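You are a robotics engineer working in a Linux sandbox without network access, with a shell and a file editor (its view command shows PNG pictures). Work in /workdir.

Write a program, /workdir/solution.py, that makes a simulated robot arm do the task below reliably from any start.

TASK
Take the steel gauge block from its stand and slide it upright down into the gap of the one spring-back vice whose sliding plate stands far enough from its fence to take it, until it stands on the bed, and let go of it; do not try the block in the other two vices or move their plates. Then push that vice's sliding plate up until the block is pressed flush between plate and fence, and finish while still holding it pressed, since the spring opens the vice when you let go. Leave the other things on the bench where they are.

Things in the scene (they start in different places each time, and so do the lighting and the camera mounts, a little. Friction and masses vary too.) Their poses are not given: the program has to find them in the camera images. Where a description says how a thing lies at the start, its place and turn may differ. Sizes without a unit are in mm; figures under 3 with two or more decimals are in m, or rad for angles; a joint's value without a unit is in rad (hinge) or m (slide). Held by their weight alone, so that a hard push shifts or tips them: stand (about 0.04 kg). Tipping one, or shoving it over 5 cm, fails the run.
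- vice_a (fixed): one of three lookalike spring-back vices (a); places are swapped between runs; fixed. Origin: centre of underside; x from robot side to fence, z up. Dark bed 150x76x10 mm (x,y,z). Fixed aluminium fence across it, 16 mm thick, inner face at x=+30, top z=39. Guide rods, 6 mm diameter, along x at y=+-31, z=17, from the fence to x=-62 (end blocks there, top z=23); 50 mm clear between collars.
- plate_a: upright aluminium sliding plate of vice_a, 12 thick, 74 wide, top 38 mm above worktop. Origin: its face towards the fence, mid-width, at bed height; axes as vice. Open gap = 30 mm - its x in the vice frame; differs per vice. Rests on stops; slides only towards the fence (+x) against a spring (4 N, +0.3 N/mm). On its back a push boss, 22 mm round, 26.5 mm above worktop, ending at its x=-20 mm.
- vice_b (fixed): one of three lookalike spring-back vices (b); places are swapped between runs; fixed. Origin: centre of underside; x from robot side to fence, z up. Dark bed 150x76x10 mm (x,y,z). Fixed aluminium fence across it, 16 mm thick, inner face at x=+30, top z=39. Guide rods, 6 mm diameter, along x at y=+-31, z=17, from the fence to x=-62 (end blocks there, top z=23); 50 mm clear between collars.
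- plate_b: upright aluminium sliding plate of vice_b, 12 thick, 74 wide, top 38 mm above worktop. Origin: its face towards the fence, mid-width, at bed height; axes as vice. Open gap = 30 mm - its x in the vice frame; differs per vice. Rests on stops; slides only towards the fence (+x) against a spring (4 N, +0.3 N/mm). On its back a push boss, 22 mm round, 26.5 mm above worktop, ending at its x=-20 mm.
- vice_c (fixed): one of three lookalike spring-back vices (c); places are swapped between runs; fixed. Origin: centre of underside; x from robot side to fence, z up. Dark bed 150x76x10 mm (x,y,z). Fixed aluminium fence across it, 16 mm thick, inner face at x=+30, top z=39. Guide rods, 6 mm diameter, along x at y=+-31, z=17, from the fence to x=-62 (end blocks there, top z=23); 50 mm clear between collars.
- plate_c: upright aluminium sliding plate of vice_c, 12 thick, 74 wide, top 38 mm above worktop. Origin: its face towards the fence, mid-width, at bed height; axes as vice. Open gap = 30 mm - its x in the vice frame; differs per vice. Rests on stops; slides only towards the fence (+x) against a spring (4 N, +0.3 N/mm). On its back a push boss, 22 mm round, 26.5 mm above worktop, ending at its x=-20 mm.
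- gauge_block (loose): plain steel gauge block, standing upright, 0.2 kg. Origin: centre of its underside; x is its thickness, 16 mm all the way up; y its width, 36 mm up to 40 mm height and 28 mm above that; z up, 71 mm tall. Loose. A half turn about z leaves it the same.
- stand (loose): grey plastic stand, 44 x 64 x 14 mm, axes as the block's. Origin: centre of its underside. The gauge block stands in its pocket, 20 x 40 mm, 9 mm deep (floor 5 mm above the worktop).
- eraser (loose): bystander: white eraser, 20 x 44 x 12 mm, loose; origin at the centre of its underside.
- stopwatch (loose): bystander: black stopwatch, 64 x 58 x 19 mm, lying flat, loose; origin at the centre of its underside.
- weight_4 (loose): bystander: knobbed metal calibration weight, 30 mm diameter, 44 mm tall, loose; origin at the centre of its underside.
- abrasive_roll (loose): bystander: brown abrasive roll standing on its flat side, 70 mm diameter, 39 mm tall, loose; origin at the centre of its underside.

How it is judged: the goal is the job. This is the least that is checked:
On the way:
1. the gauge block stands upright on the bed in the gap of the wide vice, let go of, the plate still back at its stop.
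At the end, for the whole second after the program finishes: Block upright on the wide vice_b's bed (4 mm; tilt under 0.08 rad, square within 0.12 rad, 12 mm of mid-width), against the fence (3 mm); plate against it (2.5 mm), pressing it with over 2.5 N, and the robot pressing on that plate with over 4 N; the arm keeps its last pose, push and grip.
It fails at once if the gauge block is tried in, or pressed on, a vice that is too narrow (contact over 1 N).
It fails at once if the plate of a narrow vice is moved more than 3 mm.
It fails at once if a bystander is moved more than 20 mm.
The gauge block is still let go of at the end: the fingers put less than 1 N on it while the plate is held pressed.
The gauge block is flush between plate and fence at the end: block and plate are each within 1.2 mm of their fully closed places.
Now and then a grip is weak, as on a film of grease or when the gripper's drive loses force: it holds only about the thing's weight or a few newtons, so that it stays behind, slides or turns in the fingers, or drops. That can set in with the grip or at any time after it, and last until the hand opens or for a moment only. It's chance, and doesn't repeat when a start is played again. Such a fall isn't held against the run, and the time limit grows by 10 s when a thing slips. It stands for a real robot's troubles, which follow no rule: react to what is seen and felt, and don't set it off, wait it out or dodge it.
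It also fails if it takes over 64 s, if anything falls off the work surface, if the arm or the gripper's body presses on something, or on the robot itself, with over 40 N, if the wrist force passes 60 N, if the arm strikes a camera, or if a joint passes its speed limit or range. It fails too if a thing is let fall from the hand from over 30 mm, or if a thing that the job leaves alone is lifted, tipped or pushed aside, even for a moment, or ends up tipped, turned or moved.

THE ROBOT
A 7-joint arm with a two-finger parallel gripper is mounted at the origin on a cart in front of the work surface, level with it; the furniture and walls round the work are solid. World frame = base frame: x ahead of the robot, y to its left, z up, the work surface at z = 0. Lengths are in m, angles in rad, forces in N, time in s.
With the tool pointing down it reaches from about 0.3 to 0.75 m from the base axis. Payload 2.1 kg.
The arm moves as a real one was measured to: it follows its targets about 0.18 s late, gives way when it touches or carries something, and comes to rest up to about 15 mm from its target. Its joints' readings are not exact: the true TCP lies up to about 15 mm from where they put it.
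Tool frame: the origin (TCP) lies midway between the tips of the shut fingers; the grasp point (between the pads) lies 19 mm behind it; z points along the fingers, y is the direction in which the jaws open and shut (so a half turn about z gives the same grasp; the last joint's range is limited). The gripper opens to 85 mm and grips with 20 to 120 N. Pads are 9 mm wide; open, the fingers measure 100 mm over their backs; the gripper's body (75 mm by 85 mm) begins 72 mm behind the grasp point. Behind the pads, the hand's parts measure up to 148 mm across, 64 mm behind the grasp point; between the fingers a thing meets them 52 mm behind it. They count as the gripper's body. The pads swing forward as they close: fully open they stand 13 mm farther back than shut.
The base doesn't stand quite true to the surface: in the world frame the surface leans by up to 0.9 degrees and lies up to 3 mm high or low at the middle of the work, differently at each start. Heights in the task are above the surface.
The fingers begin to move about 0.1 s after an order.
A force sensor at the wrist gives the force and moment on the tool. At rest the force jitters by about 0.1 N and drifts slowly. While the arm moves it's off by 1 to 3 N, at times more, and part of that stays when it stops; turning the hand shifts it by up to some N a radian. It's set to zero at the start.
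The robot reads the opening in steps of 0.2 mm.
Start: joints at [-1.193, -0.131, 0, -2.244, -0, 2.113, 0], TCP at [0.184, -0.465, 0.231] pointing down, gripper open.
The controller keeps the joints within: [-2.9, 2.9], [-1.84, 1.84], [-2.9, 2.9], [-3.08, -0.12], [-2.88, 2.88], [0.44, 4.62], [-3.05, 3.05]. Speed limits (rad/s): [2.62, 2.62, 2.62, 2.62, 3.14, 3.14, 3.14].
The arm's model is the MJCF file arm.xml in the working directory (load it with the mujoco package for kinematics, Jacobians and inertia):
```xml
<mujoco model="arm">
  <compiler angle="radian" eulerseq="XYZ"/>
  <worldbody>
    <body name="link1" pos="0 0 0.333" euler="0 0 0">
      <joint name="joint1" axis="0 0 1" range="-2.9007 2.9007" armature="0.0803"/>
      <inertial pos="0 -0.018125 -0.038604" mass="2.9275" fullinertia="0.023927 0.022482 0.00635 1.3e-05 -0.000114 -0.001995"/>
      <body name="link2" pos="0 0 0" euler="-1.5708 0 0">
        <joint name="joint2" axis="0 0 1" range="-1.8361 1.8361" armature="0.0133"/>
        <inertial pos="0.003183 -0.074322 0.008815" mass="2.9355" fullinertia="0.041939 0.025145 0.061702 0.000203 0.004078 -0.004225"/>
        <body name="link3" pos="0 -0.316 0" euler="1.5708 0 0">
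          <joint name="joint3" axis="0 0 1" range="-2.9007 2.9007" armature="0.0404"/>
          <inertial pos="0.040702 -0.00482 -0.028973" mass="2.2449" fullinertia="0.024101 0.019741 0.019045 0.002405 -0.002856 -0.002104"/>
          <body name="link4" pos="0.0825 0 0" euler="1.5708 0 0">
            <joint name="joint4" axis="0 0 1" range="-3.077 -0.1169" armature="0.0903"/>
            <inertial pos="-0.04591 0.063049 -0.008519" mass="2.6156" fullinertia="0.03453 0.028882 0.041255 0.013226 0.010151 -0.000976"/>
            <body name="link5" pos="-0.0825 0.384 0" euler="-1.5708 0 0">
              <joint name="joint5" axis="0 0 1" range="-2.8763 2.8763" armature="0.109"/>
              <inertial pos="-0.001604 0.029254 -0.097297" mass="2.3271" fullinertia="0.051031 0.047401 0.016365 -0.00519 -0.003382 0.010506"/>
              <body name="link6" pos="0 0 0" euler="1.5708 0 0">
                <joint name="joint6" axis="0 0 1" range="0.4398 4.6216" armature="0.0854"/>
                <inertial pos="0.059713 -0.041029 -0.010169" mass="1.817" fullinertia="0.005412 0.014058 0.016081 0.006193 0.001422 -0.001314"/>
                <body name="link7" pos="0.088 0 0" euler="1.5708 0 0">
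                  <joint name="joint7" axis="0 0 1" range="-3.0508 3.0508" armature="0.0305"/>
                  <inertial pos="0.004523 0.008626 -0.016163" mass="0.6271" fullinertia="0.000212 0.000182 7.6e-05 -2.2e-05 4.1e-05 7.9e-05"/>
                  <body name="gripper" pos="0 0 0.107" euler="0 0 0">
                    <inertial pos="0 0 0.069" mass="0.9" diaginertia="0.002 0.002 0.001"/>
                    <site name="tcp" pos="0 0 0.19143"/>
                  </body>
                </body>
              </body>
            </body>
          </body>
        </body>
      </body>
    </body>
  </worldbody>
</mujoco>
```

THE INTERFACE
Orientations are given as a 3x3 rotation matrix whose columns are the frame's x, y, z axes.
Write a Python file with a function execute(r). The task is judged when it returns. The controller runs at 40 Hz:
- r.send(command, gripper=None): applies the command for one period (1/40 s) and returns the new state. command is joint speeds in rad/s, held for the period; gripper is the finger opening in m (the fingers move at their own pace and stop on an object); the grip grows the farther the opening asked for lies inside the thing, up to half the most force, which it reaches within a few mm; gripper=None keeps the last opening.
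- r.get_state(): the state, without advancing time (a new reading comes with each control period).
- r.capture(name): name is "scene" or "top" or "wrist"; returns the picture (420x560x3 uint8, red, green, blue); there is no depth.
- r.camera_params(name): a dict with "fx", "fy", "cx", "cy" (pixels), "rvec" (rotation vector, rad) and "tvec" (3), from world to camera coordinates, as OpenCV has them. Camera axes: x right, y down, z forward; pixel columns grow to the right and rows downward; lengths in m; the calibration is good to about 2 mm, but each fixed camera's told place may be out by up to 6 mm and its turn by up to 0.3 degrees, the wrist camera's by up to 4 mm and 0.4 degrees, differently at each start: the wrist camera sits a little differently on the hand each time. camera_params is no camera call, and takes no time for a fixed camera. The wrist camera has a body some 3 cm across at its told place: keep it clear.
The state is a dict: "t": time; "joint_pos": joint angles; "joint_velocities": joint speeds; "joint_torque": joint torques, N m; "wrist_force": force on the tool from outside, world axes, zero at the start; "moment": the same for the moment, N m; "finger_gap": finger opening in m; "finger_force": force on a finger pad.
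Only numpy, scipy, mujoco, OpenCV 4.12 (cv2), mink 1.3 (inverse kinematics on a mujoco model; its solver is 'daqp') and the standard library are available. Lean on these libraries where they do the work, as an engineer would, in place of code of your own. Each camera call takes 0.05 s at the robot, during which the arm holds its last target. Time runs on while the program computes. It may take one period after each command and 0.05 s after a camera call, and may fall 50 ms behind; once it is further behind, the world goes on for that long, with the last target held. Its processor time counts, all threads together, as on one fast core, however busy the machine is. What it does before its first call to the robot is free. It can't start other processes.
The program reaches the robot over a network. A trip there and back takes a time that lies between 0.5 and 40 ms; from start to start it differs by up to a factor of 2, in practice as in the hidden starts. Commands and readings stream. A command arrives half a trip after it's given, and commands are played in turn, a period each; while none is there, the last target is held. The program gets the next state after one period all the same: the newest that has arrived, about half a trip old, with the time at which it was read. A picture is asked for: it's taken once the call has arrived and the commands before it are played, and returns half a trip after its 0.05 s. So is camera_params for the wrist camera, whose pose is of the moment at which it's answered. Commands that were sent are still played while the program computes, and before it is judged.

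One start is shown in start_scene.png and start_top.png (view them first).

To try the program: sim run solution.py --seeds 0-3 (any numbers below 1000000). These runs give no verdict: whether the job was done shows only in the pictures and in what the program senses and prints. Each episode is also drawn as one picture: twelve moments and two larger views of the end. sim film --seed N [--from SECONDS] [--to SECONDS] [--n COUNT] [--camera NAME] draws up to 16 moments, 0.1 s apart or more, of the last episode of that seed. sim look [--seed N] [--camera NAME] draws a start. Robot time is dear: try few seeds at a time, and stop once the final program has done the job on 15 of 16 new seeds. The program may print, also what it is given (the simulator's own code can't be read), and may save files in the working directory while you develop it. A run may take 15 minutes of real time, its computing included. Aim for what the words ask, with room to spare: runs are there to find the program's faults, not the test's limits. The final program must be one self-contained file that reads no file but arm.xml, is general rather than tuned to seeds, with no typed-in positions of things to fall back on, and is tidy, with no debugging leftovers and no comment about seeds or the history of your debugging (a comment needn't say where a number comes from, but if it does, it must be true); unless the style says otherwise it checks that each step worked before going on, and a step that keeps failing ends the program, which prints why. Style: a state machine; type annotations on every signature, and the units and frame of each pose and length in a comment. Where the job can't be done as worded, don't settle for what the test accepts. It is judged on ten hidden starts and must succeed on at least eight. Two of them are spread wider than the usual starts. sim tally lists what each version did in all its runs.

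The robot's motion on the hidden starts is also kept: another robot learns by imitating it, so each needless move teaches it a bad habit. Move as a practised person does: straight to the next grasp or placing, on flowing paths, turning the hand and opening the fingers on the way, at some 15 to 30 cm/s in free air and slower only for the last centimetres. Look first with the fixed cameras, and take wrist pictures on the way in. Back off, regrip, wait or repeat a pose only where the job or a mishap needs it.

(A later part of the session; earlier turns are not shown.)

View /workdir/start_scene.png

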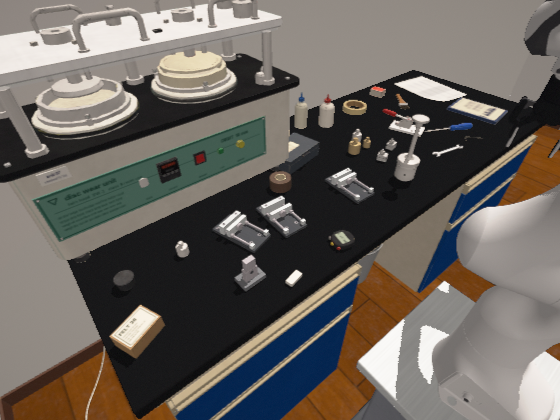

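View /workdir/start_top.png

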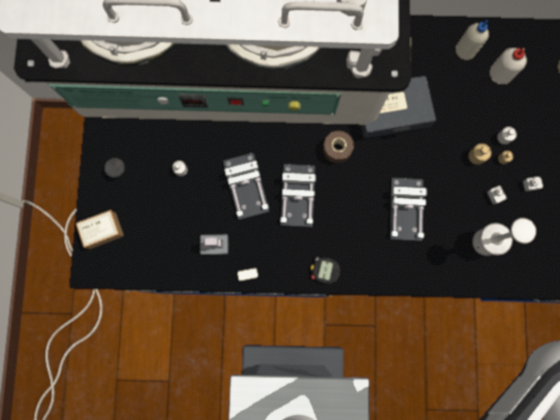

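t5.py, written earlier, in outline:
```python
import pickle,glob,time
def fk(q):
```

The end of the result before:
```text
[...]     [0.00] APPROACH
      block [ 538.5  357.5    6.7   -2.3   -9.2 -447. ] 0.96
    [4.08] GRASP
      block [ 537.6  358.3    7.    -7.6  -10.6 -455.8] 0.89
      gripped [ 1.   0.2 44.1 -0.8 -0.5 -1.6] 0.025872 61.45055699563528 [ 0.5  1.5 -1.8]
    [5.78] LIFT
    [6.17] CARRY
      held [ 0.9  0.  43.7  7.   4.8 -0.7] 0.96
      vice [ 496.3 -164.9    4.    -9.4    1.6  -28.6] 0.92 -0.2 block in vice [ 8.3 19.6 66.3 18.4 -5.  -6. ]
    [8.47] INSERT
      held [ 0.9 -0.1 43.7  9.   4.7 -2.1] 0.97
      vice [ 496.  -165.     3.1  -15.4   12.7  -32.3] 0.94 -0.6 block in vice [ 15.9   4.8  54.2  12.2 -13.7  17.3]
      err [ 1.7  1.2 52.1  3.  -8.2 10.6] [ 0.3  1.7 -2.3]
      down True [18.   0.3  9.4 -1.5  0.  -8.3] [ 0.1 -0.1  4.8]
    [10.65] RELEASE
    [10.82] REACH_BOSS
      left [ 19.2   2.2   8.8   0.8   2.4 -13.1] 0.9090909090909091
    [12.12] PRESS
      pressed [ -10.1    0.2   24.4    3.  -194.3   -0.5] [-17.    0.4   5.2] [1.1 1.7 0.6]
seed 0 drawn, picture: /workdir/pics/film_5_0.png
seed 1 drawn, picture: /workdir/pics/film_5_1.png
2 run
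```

View /workdir/pics/film_5_0.png

View /workdir/data/fit_16068972.png

```bash
cd /workdir; sed -i "s/tag=f'{int(_time.time()\*1000)%10\*\*8}'/tag=os.urandom(2).hex()/" dev_tail.txt; cat > tl.py <<'E'
import sys
from t5 import *
log,pics=pickle.load(open(f'data/run_{sys.argv[1]}.pkl','rb'))
a,b,k=map(float,sys.argv[2:5])
for c,g,s in log[::int(k)]:
    if a<s['t']<b: print(f"{s['t']:.2f}",fk(s['joint_pos'])[:3,3]*1e3,s['wrist_force'],g,round(s['finger_gap']*1e3,1),round(s['finger_force'],1),(c*100).round().astype(int))
E
python tl.py 16068972 3 20 3
```

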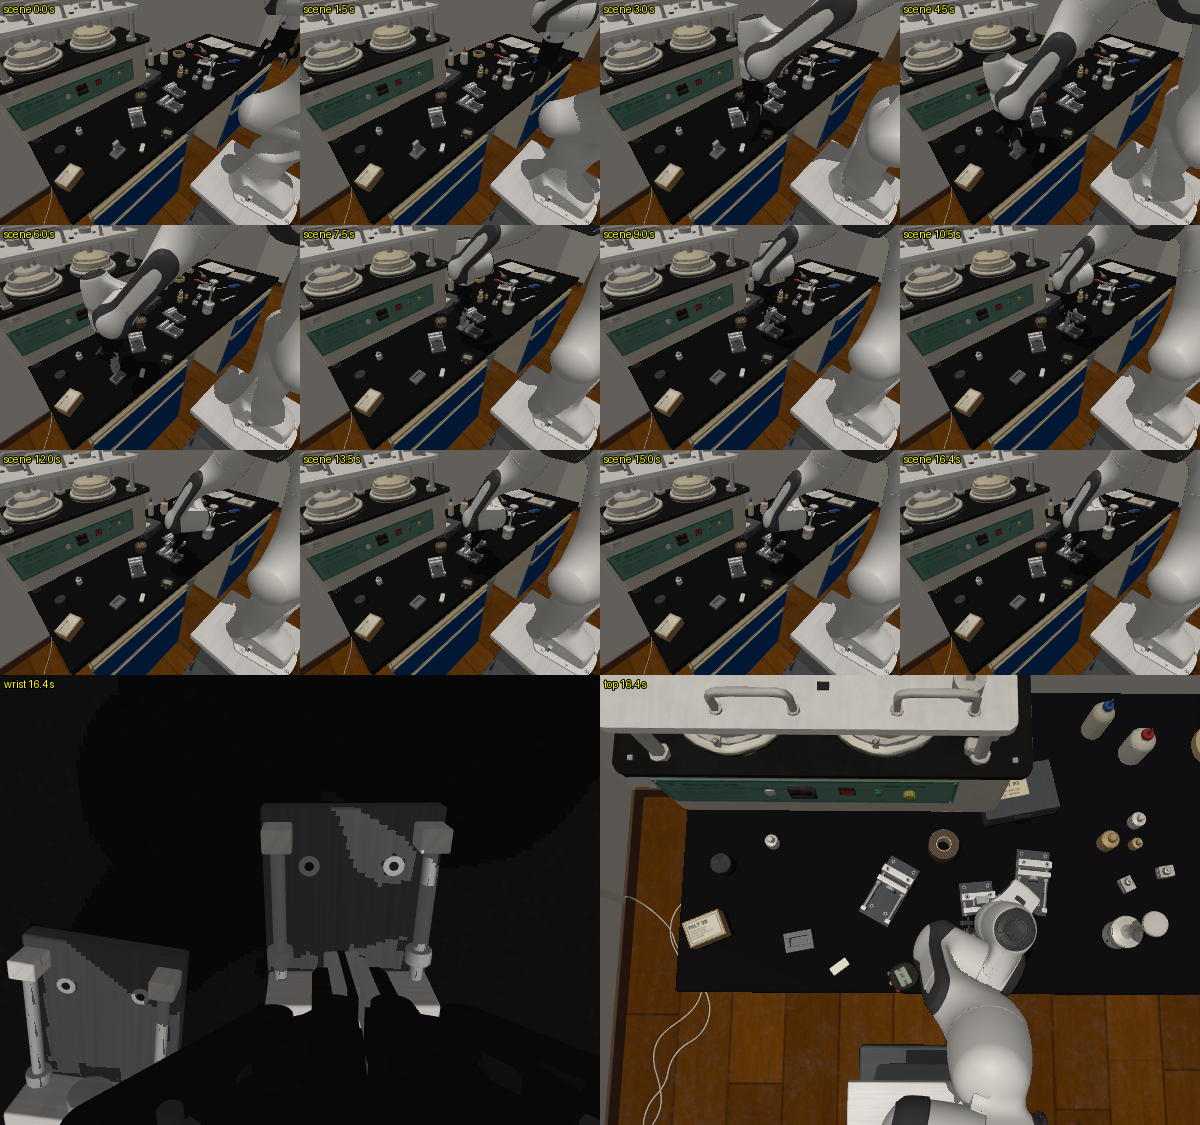

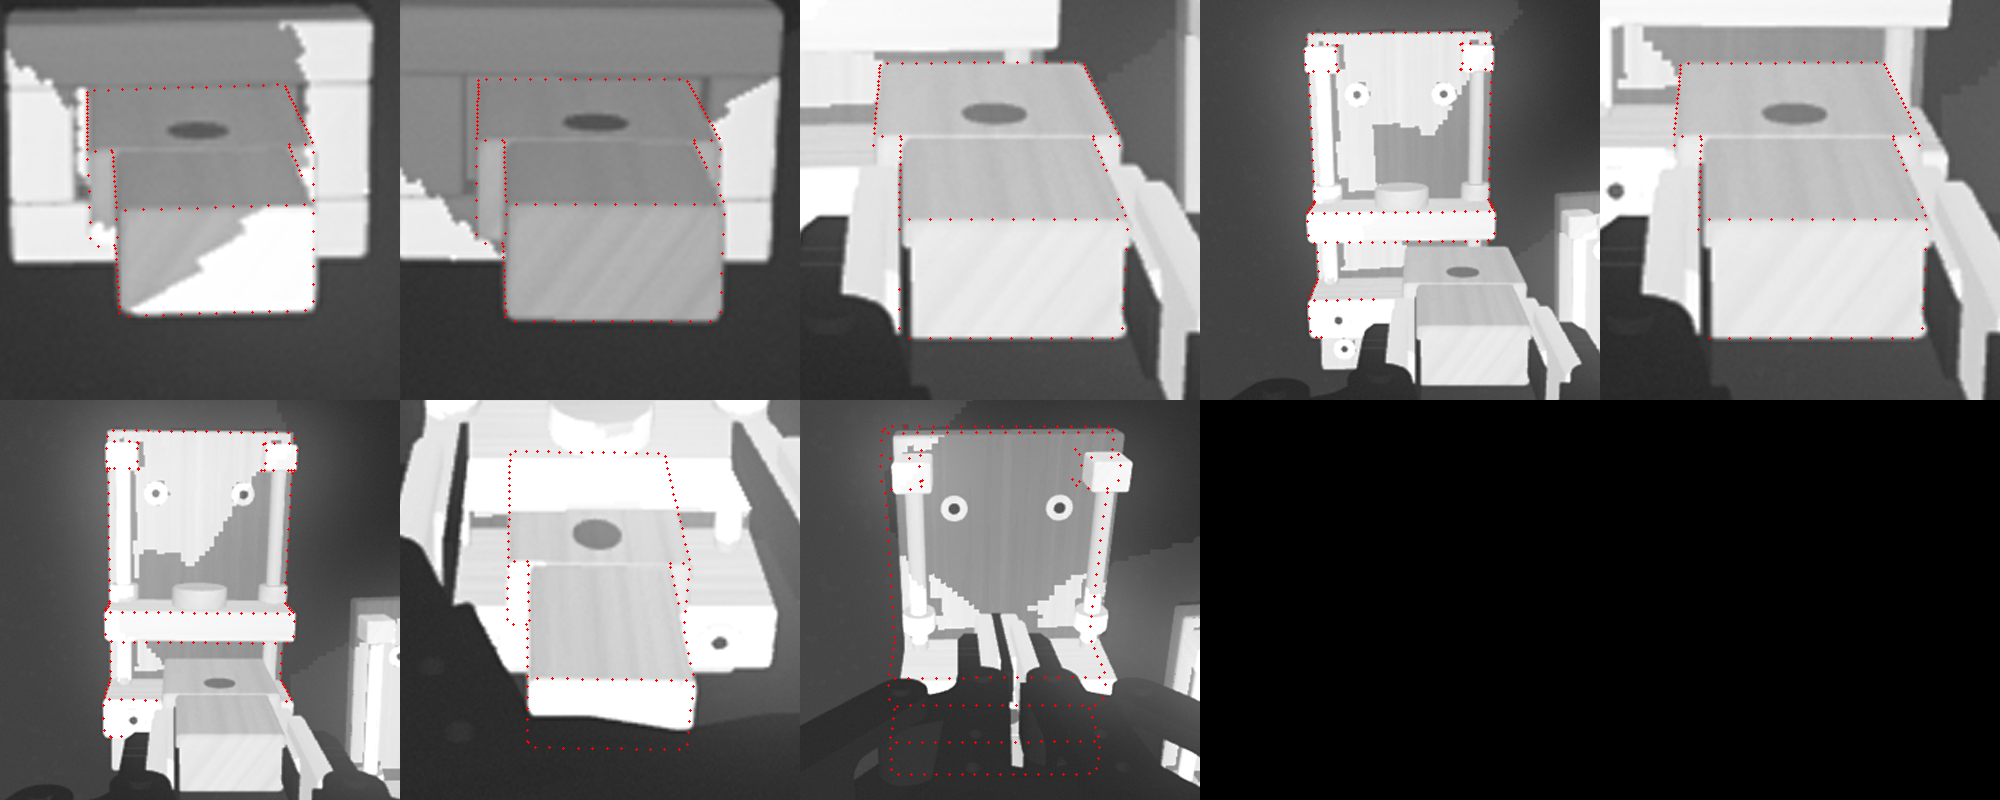

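```text
3.02 [417.5 107.2 168. ] [ 0.5  0.1 -1. ] 0.056 56.0 0.0 [47 61  1 60  1  2 23]
3.09 [425.8 126.9 165.9] [ 0.1  0.5 -2.5] 0.056 56.0 0.0 [44 62  1 64  1 -1 21]
3.17 [434.1 146.8 163.8] [0.5 1.  0.4] 0.056 56.0 0.0 [41 63  1 68  1 -5 18]
3.24 [442.3 166.9 161.7] [ 0.6  1.8 -2.5] 0.056 56.0 0.0 [ 38  64   1  79   1 -24  15]
3.32 [450.8 187.1 159.6] [-0.   0.6 -1.5] 0.056 56.0 0.0 [ 35  64   1  80   1 -22  12]
3.39 [459.7 207.5 157.7] [ 1.3 -0.5 -0.4] 0.056 56.0 0.0 [ 33  65   2  79   1 -15  10]
3.47 [468.2 227.8 155.7] [0.4 1.2 0.3] 0.056 56.0 0.0 [ 31  66   2  82   1 -15   8]
3.54 [476.3 247.8 153.6] [-2.   0.3 -1.6] 0.056 56.0 0.0 [ 29  68   2  87   1 -17   7]
3.62 [484.3 267.7 151.3] [ 1.3  0.2 -2.1] 0.056 56.0 0.0 [ 27  68   2  92   1 -21   5]
3.69 [492.4 287.7 149. ] [-1.   0.3 -1.8] 0.056 56.0 0.0 [ 22  61   2  86   2 -23   2]
3.77 [500.4 307.4 146.7] [ 1.6  1.9 -0.7] 0.056 56.0 0.0 [ 16  48   2  70   6 -19  -2]
3.84 [508.1 326.3 144.5] [ 0.6  2.6 -1.1] 0.056 56.0 0.0 [10 36  1 44 11 -6 -5]
3.92 [514.9 343.  142.2] [-1.2  2.6 -2.1] 0.056 56.0 0.0 [ 4 23  1 12 12 10 -5]
3.99 [520.3 356.1 138.9] [-0.7  2.6  0.2] 0.056 56.0 0.0 [  0   7   1 -25  11  44  -5]
4.12 [525.1 367.7 128.1] [ 0.8  1.6 -0. ] 0.056 56.0 0.0 [ -2 -11   2 -56   2  63  -4]
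4.20 [525.8 368.9 121.2] [ 0.6  0.9 -0.3] 0.056 56.0 0.0 [-20   3  10 -30  -4  31 -36]
4.28 [527.3 369.5 115.1] [2.1 1.7 0.2] 0.056 56.0 0.0 [-26  18  13  22 -17  -8 -38]
4.35 [527.7 368.4 108.9] [0.9 1.1 0.3] 0.056 56.0 0.0 [-10  27   2  28  -6   0 -20]
4.42 [528.8 365.7 103.8] [0.3 0.5 0.6] 0.056 56.0 0.0 [ -6  13   4   6 -13  11 -15]
4.50 [531.7 362.3  99.7] [0.8 1.8 0.7] 0.056 56.0 0.0 [ -8   1   8 -20 -11  24  -5]
4.58 [535.2 359.2  96.1] [1.8 0.7 1. ] 0.056 56.0 0.0 [ -1   3   2 -22  -2  23  14]
4.70 [539.4 355.8  89.5] [ 1.8 -0.1 -0.8] 0.056 56.0 0.0 [ 2 11  1 -4  2 14 10]
4.78 [539.5 355.6  85. ] [1.3 0.5 0.4] 0.056 56.0 0.0 [ 8 17 -1  2 -9 11 37]
4.85 [538.2 356.3  80.1] [1.5 1.2 0.6] 0.056 56.0 0.0 [ 19   8 -12   3  -9   5  41]
4.92 [536.6 357.6  74.8] [ 0.2  1.2 -0.8] 0.056 56.0 0.0 [ 13  11 -13   1  -3  12  12]
5.00 [535.4 358.8  69.6] [-0.   0.4  0.7] 0.056 56.0 0.0 [-3 10  1  1 -4 10  5]
5.08 [535.1 359.9  65.1] [-0.   1.7 -0.2] 0.056 56.0 0.0 [-6  8  5  0 -3  7  2]
5.15 [535.3 360.1  61.1] [0.8 1.1 0.4] 0.056 56.0 0.0 [-6  5  5 -1  0  6 -4]
5.22 [535.5 360.   57.4] [0.9 2.1 0. ] 0.056 56.0 0.0 [-3  3  2 -1  1  4 -6]
5.30 [535.7 359.9  54.4] [0.5 0.6 0.1] 0.056 56.0 0.0 [-2  1  0  0  1  0 -2]
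5.38 [535.7 360.   52.2] [ 0.6  0.9 -0.9] 0.056 56.0 0.0 [-1  0  0  1  0 -2 -1]
5.45 [535.7 360.   50.9] [ 0.8  1.  -0.3] 0.016 56.0 0.0 [-1  0  0  1  0 -3 -1]
5.53 [535.7 359.9  50.6] [0.8 1.  0. ] 0.016 50.0 0.0 [-1  0  0  1  0 -2 -1]
5.60 [535.7 359.8  50.6] [ 0.5  1.2 -0.3] 0.016 38.9 0.0 [-1  0  0  1  0 -2 -1]
5.67 [536.  359.6  50.7] [ 0.  -0.   7.2] 0.016 27.6 6.7 [-1  0  0  1  0 -1 -1]
5.75 [536.5 359.5  51.3] [ 0.6  1.8 -2.1] 0.016 25.9 61.5 [ 0  1  0  1  0 -2 -1]
5.83 [536.5 359.1  51. ] [0.2 1.2 1.5] 0.016 25.9 62.1 [ 0 -2  0  1  0 -2 -1]
5.90 [536.6 359.1  51. ] [ 0.4  1.2 -0. ] 0.016 25.9 61.9 [  0 -23   0  -3   1 -26  -3]
5.97 [536.6 359.   51. ] [ 0.4  1.3 -1.2] 0.016 25.9 61.9 [ -1 -24  -1  15   8 -42 -12]
6.05 [536.8 359.2  51.6] [ 0.9  0.8 -2.6] 0.016 25.9 61.8 [ -1 -19  -4  23  19 -38 -27]
6.12 [537.1 358.9  55. ] [ 0.4  1.6 -4. ] 0.016 25.9 61.8 [ -1 -31  -7   9  28 -42 -40]
6.20 [538.1 358.6  63.2] [-0.2  2.3 -3.4] 0.016 25.9 61.8 [  3 -27  -3  11   9 -43  -5]
6.28 [539.6 357.9  76. ] [ 0.6  1.5 -2.4] 0.016 25.9 61.8 [  0 -21   0   6   1 -34   0]
6.35 [540.8 356.7  91.6] [ 0.   1.2 -3.1] 0.016 25.9 61.8 [-15 -20   6 -11   4 -13 -10]
6.42 [540.8 355.2 107. ] [ 2.5  2.9 -0.6] 0.016 25.9 61.8 [-21 -37   3 -54   6  19 -23]
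6.50 [540.3 352.4 119.3] [ 0.8  1.  -1.8] 0.016 25.9 61.8 [-18 -46  -7 -83   4  54 -41]
6.58 [540.7 347.6 127. ] [0.1 3.4 0.5] 0.016 25.9 61.8 [-34 -49   3 -92   0  59 -57]
6.65 [540.1 337.7 128.9] [ 0.8  1.6 -0.7] 0.016 25.9 61.7 [-41 -50   3 -83  -1  39 -69]
6.72 [539.2 322.7 126.2] [-0.1  0.8 -0.4] 0.016 25.9 61.7 [-44 -49   2 -68   0  21 -74]
6.80 [537.9 302.9 121.5] [-0.9  3.5 -5.2] 0.016 25.9 61.7 [-44 -45   2 -55   1  10 -74]
6.88 [536.1 279.9 117.6] [ 2.4  1.4 -2.7] 0.016 25.9 61.7 [-44 -39   2 -46   2   9 -70]
6.95 [534.1 256.1 116. ] [-2.5  1.8 -2.4] 0.016 25.9 61.7 [-44 -30   2 -40   2  12 -67]
7.03 [532.3 232.9 117.2] [ 0.3  0.8 -2.2] 0.016 25.9 61.7 [-46 -23   1 -38   1  15 -70]
7.10 [530.7 211.1 119.6] [-0.2  2.3 -1.2] 0.016 25.9 61.7 [-49 -19   0 -35   1  14 -74]
7.17 [528.8 190.4 121.4] [-1.   2.6 -2.3] 0.016 25.9 61.7 [-51 -17   0 -31   1  12 -76]
7.25 [526.7 169.7 121.6] [ 0.8  0.9 -2.3] 0.016 25.9 61.7 [-53 -16  -1 -26   2   8 -79]
7.33 [524.5 148.6 120.2] [-0.8 -0.1 -1.4] 0.016 25.9 61.7 [-54 -17   0 -22   2   5 -80]
7.40 [522.7 127.  118.1] [-0.1 -0.  -2. ] 0.016 25.9 61.7 [-54 -17   0 -19   2   3 -80]
7.47 [521.2 105.  116.3] [1.1 1.4 0.4] 0.016 25.9 61.7 [-55 -14   1 -16   1   2 -79]
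7.55 [520.2  83.1 115.5] [-0.4 -0.2 -2.2] 0.016 25.9 61.7 [-55 -10   1 -12   1   2 -80]
7.62 [519.   61.3 115.5] [-1.6  1.1 -2.7] 0.016 25.9 61.7 [-56  -4   1  -8   1   2 -81]
7.70 [517.6  39.7 116. ] [-0.   0.3 -1.4] 0.016 25.9 61.7 [-57   1   0  -3   1   2 -82]
7.78 [515.9  18.4 116.4] [ 0.4  0.3 -0.3] 0.016 25.9 61.7 [-57   5   0   2   1   1 -82]
7.85 [514.1  -3.  116.3] [-1.3  3.4 -2.4] 0.016 25.9 61.7 [-57  17   0  14   1  -1 -82]
7.92 [512.4 -24.4 115.9] [ 0.   0.4 -0.3] 0.016 25.9 61.7 [-57  38   1  46   1 -23 -81]
8.00 [510.7 -45.9 115.6] [-0.3  2.7 -0.9] 0.016 25.9 61.7 [-56  24   2  39   0 -28 -78]
8.07 [508.5 -67.4 115.3] [-2.   3.  -1.3] 0.016 25.9 61.7 [-54  15  10  19  -3  -5 -68]
8.15 [507.  -88.6 115. ] [ 1.6 -0.5 -2. ] 0.016 25.9 61.7 [-49  11  16  16  -5  -6 -54]
8.22 [ 506.  -108.7  114.7] [-0.   1.8 -2.9] 0.016 25.9 61.7 [-24   6  -1   9  -4  -4 -37]
8.30 [ 505.3 -125.7  114.4] [-0.9  2.7 -0.6] 0.016 25.9 61.7 [-10   1  -4   3  -4  -1 -14]
8.38 [ 504.7 -138.7  114. ] [0.6 0.4 0. ] 0.016 25.9 61.7 [ 1 -3 -5 -2 -6  1  5]
8.50 [ 504.1 -150.4  113.6] [ 0.7  0.5 -2.5] 0.016 25.9 61.7 [ 15  -8 -16 -10   0   4  31]
8.57 [ 504.2 -151.8  113.5] [ 0.6  1.1 -2.2] 0.016 25.9 61.7 [ 3  4 -4  1 -2  3 12]
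8.65 [ 504.5 -151.1  113.6] [ 0.2  2.  -2.2] 0.016 25.9 61.7 [  3  16  -4   2 -28  22  16]
8.72 [ 504.7 -150.   113.3] [ 0.8  1.9 -1.9] 0.016 25.9 61.7 [  1  24 -10   9  -8  24   3]
8.80 [ 504.5 -149.5  112.1] [ 0.5  1.9 -1.9] 0.016 25.9 61.7 [  0  26  -8  20 -13  10   4]
8.88 [ 505.2 -150.2  109.6] [ 0.   1.8 -1.6] 0.016 25.9 61.7 [ -5  20  -2  17 -17   8   5]
8.95 [ 507.4 -152.7  106.4] [-0.2  2.4 -2.7] 0.016 25.9 61.7 [ -8   9   5   9 -13   4  11]
9.03 [ 510.3 -156.6  102.9] [ 0.5  1.1 -2.8] 0.016 25.9 61.7 [-7  0  8  0 -4  0 10]
9.15 [ 514.  -162.9   98.1] [ 0.9  1.6 -1.7] 0.016 25.9 61.7 [  2 -20   3 -20  16  -8   3]
9.22 [ 514.8 -164.7   96.3] [ 1.6  1.6 -2.2] 0.016 25.9 61.7 [ 5 -4  1 -1 -2 -7 15]
9.30 [ 514.9 -165.    95.6] [ 0.9  2.3 -2.5] 0.016 25.9 61.7 [ 20   4  -8  14 -14 -23  45]
9.38 [ 515.3 -164.7   95.9] [-0.1  1.  -2.3] 0.016 25.9 61.7 [ 10   3  -8   6  -7 -14   3]
9.45 [ 515.7 -163.9   96.5] [ 0.3  2.  -2.3] 0.016 25.9 61.7 [-4  7  2 -7 -9 17  1]
9.53 [ 515.6 -162.5   97.1] [ 0.5  2.  -2.1] 0.016 25.9 61.7 [ -8   1   3 -27  -3  39  -5]
9.60 [ 515.6 -161.8   96.9] [ 0.8  2.7 -1.3] 0.016 25.9 61.7 [ -8   2   3 -22   7  26 -16]
9.68 [ 514.9 -161.8   95.2] [ 1.1  1.4 -1.8] 0.016 25.9 61.7 [-7 12  3 -5  5 21 -9]
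9.75 [ 514.3 -161.7   91.9] [ 0.6  2.  -0.9] 0.016 25.9 61.7 [-6 10  3 -4  1 18 -5]
9.82 [ 514.3 -161.8   87.4] [ 1.4  2.2 -1.2] 0.016 25.9 61.7 [-5  8  3 -2  0 10 -4]
9.90 [ 514.4 -162.4   82.3] [ 0.5  1.6 -2.4] 0.016 25.9 61.7 [-1  6  1 -1  0  6 -3]
9.97 [ 514.2 -163.4   77.5] [ 0.4  1.9 -2.9] 0.016 25.9 61.7 [ 0  5  1 -1 -1  7 -3]
10.05 [ 514.  -164.2   73.6] [ 1.8  1.9 -1.5] 0.016 25.9 61.7 [ 0  6  1 -2 -1  9 -3]
10.12 [ 514.  -164.6   70.8] [ 1.1  1.6 -1.8] 0.016 25.9 61.7 [-1  7  1 -3 -1 11 -4]
10.20 [ 514.2 -164.6   68.5] [ 1.1  2.  -1.3] 0.016 25.9 61.7 [-1  8  1 -3  0 10 -4]
10.28 [ 514.5 -164.5   66.5] [ 1.   0.9 -1.6] 0.016 25.9 61.7 [-1  8  1 -1 -1  8 -4]
10.35 [ 514.4 -164.5   64.2] [ 1.1  1.4 -1.7] 0.016 25.9 61.7 [-1  6  1  0  0  5 -4]
10.43 [ 514.2 -164.3   61.7] [ 0.7  1.6 -1.7] 0.016 25.9 61.7 [-1  5  1  1  0  3 -4]
10.50 [ 513.9 -164.1   59.2] [ 1.3  1.8 -2.3] 0.016 25.9 61.7 [-1  3  1  1  1  2 -3]
10.57 [ 513.7 -164.    57. ] [ 0.7  2.  -2.7] 0.016 25.9 61.7 [-1  2  0  0  0  2 -4]
10.65 [ 514.1 -164.1   56. ] [ 0.8  1.6 -0.7] 0.016 25.9 61.8 [-1  2  1  0  1  2 -4]
10.72 [ 514.4 -164.3   56.1] [ 0.7  1.7 -1.5] 0.046 25.9 61.7 [-1 -2  1 -1  1  0 -4]
10.80 [ 514.4 -164.3   56. ] [ 0.5  2.  -0.2] 0.046 31.9 0.0 [ -2 -14   0   2  11 -20 -16]
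10.88 [ 514.4 -164.4   56. ] [ 0.6  2.  -0. ] 0.046 43.1 0.0 [  0 -10  -2   5  12 -23 -15]
10.95 [ 514.4 -164.8   56.1] [1.1 2.3 0.3] 0.046 45.9 0.0 [ -2 -16  -1 -23   8  14  -6]
11.03 [ 514.3 -165.5   56.4] [ 0.4  1.8 -0. ] 0.046 45.9 0.0 [ -7 -29  -4 -47  43  41 -49]
11.10 [ 513.9 -166.8   57.1] [1.2 2.  0.2] 0.046 45.9 0.0 [ -6 -48   2 -74  17  56 -10]
11.18 [ 512.4 -167.8   57.9] [1.4 1.4 0.3] 0.046 45.9 0.0 [ -6 -61   2 -99  22  84 -18]
11.25 [ 509.1 -168.1   58.4] [2.8 1.8 0.7] 0.046 45.9 0.0 [  -9  -62    3 -109   37  105  -42]
11.32 [ 503.6 -167.4   58.7] [1.4 3.3 0. ] 0.046 45.9 0.0 [-10 -49   4 -93  59 103 -67]
11.40 [ 496.  -165.8   59.1] [ 2.3  1.3 -2. ] 0.046 45.9 0.0 [ -7 -25   2 -58  69  78 -74]
11.47 [ 487.3 -163.9   59.6] [ 1.2  1.6 -1.3] 0.046 45.9 0.0 [  4   2  -8 -17  54  41 -57]
11.55 [ 478.2 -162.8   60.1] [-0.9  1.   1.6] 0.046 45.9 0.0 [ 24  25 -25  15  28   9 -26]
11.68 [ 466.7 -163.4   59.7] [-1.5  0.8 -0.3] 0.0 45.9 0.0 [ 16  52 -11  38  -6  -4  16]
11.75 [ 463.9 -163.8   58.6] [-0.6  1.6  0.1] 0.0 43.6 0.0 [ 10  61  -5  41 -16   0  25]
11.82 [ 463.2 -164.1   56.8] [0.4 1.9 1. ] 0.0 32.6 0.0 [ 1 38  5 25 -3 11  9]
11.90 [ 463.2 -163.3   53.1] [-0.3  2.3  1.9] 0.0 21.3 0.0 [ -4  39   8  18  15  29 -10]
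11.97 [ 465.4 -162.9   48.1] [ 0.8 -0.   1.2] 0.0 10.0 0.0 [ -4  17   7  -8  19  31 -13]
12.05 [ 468.9 -163.4   42.2] [2.1 1.8 0.4] 0.0 0.5 0.0 [  0   2   0 -12  16  16 -14]
12.12 [ 471.1 -164.3   35.4] [ 2.   2.1 -0.6] 0.0 0.0 0.0 [  7  -8  -9 -10   5   1 -11]
12.20 [ 470.8 -164.8   28.7] [0.4 2.4 0.7] 0.0 0.0 0.0 [ 9 -9 -9  0 -3 -8 -1]
12.28 [ 469.7 -164.9   24.1] [ 0.3  2.2 -0.9] 0.0 0.0 0.0 [  1  -8  -2  11 -44 -28  50]
12.35 [ 469.7 -164.5   22.6] [ 0.5  1.6 -0.7] 0.0 0.0 0.0 [  1  -3  -2  16 -45 -27  53]
12.43 [ 471.9 -164.4   23.8] [-0.2  1.3  0.8] 0.0 0.0 0.0 [  4  10  -2  16  -9 -10  13]
12.50 [ 475.6 -164.    25.9] [-0.5  2.   1.4] 0.0 0.0 0.0 [  5  14  -4  17 -10  -5  16]
12.57 [ 478.1 -163.6   27.6] [-2.3  0.4 -0.9] 0.0 -0.0 1.7 [ 4 15 -2 14 -7  2 12]
12.65 [ 477.6 -163.8   27.6] [-2.4  2.7 -0.5] 0.0 0.0 1.5 [ 0  5  4  2  2 16  3]
12.72 [ 478.  -163.9   27.5] [-3.9  2.   0.7] 0.0 0.0 2.0 [-1  6  4  5  1  9  1]
12.80 [ 479.1 -163.8   27.5] [-4.   1.4  0.9] 0.0 -0.0 2.2 [ 0  7  2  9 -2  3  3]
12.88 [ 480.3 -163.9   27.5] [-4.1  1.7  0.7] 0.0 -0.0 2.4 [ 1  7  1  9 -4  2  5]
12.95 [ 481.7 -163.9   27.4] [-4.9  2.2  2.1] 0.0 -0.0 2.9 [ 1  7  1 10 -4  1  5]
13.03 [ 483.4 -164.    27.5] [-6.1  2.   1.8] 0.0 -0.0 3.0 [ 1  8  1 11 -3 -1  5]
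13.10 [ 485.2 -164.1   27.5] [-6.5  2.6  1.9] 0.0 -0.0 3.3 [ 0  7  1 11 -3 -1  4]
13.18 [ 485.9 -164.2   27.4] [-11.8   3.7   7.4] 0.0 -0.0 6.2 [-1  4  2  6 -1  4  2]
13.25 [ 485.9 -164.1   27.4] [-11.6   2.5   6.5] 0.0 -0.0 6.3 [-4  1  6  0  1  6  0]
13.32 [ 485.9 -164.1   27.4] [-12.    2.2   5.7] 0.0 -0.0 6.4 [-4  2  6  1  1  6  0]
13.40 [ 486.  -164.1   27.5] [-12.3   2.1   5.7] 0.0 -0.0 6.5 [-2  1  3  0  2  6 -2]
13.47 [ 486.  -164.1   27.5] [-12.5   2.    5.9] 0.0 -0.0 6.6 [-2  2  2  0  1  6 -2]
13.55 [ 486.  -164.1   27.4] [-12.5   2.2   5.9] 0.0 -0.0 6.6 [-1  2  2  1  1  5 -1]
13.62 [ 486.  -164.1   27.5] [-12.5   2.2   5.8] 0.0 -0.0 6.7 [-1  1  2  0  1  6 -1]
13.70 [ 486.  -164.1   27.5] [-12.9   2.2   5.6] 0.0 -0.0 6.8 [-1  1  2  0  1  5 -1]
13.78 [ 486.  -164.2   27.5] [-13.    2.3   5.7] 0.0 -0.0 6.9 [-1  2  2  0  1  5 -1]
13.85 [ 486.1 -164.2   27.5] [-13.3   2.4   5.6] 0.0 -0.0 7.0 [-2  1  2  0  1  6 -1]
13.93 [ 486.1 -164.1   27.5] [-13.9   2.7   5.8] 0.0 -0.0 7.3 [-1  1  2 -1  1  6 -1]
14.00 [ 486.1 -164.2   27.5] [-14.6   2.8   6.3] 0.0 -0.0 7.7 [-2  0  3 -2  2  6 -2]
14.07 [ 486.1 -164.2   27.6] [-15.4   3.    6.7] 0.0 -0.0 8.1 [-2 -1  3 -3  2  6 -2]
14.15 [ 486.2 -164.2   27.6] [-16.1   2.9   7. ] 0.0 -0.0 8.5 [-3 -1  3 -4  3  7 -3]
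14.22 [ 486.2 -164.2   27.6] [-17.    2.9   7.4] 0.0 -0.0 8.9 [ -6 -25   6 -36  16  22 -23]
14.30 [ 486.2 -164.2   27.6] [-17.3   3.3   8.3] 0.0 -0.0 9.2 [ -8 -29   7 -43  36  32 -48]
14.38 [ 486.2 -164.2   27.5] [-16.4   3.9   9.2] 0.0 -0.0 8.7 [-10  -3   8  -5  38   4 -33]
14.45 [ 486.3 -164.1   27.4] [-15.6   4.5   8.2] 0.0 -0.0 7.9 [-11   1   7  10   1 -23  -5]
14.53 [ 486.4 -164.    27.4] [-14.3   4.2   7.9] 0.0 -0.0 7.2 [  4   4  -6  15  -7 -27   0]
14.60 [ 486.4 -164.1   27.4] [-12.5   4.4   6.1] 0.0 -0.0 6.5 [  8  25  -9  39 -17 -30  19]
14.68 [ 486.4 -164.    27.4] [-12.2   3.9   6.1] 0.0 -0.0 6.4 [  8  31  -8  48 -39 -39  48]
14.75 [ 486.5 -163.9   27.6] [-12.9   0.5   3.5] 0.0 -0.0 6.6 [ 11   4 -10  11 -39 -15  33]
14.82 [ 486.4 -164.    27.5] [-14.8   0.7   5.4] 0.0 -0.0 7.8 [ 4 -1 -2 -4 -6 11  4]
14.90 [ 486.2 -164.1   27.5] [-15.8   1.7   6.3] 0.0 -0.0 8.5 [  0  -3   2 -12   1  22   5]
14.97 [ 486.2 -164.2   27.6] [-16.5   2.1   6.9] 0.0 -0.0 8.8 [ -2  -3   3 -10   3  16   4]
15.05 [ 486.2 -164.2   27.6] [-16.9   2.    7.1] 0.0 -0.0 8.8 [ -5 -30   5 -42  23  29 -30]
15.12 [ 486.2 -164.2   27.6] [-17.    2.    7.2] 0.0 -0.0 9.0 [ -5 -29   4 -44  36  33 -43]
15.20 [ 486.1 -164.4   27.5] [-15.4   5.2   8. ] 0.0 -0.0 8.2 [-4 -2  4 -4 22  2 -9]
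15.28 [ 486.2 -164.3   27.5] [-14.8   5.6   7.8] 0.0 -0.0 7.7 [ -5   2   3   8   1 -14   0]
15.35 [ 486.3 -164.2   27.5] [-13.9   4.5   7.7] 0.0 -0.0 7.4 [  5  13  -6  24  -3 -24   4]
15.43 [ 486.3 -164.2   27.4] [-13.4   4.6   7.1] 0.0 -0.0 7.1 [  6  29  -5  41 -22 -28  30]
15.50 [ 486.3 -164.2   27.4] [-13.6   4.8   7. ] 0.0 -0.0 7.2 [  7  21  -5  30 -37 -27  48]
15.57 [ 486.3 -164.    27.5] [-14.7   1.6   4.9] 0.0 -0.0 7.4 [  5   2  -5   3 -18  -3  10]
15.65 [ 486.3 -164.1   27.5] [-15.6   1.7   5.3] 0.0 -0.0 8.0 [ 4 -2 -2 -5 -3  9  0]
15.72 [ 486.2 -164.1   27.6] [-15.7   2.1   5.6] 0.0 -0.0 8.3 [-3 -3  3 -7  0 13 -1]
15.80 [ 486.2 -164.1   27.5] [-16.    2.1   5.8] 0.0 -0.0 8.3 [ -4 -23   4 -33  13  21 -18]
```

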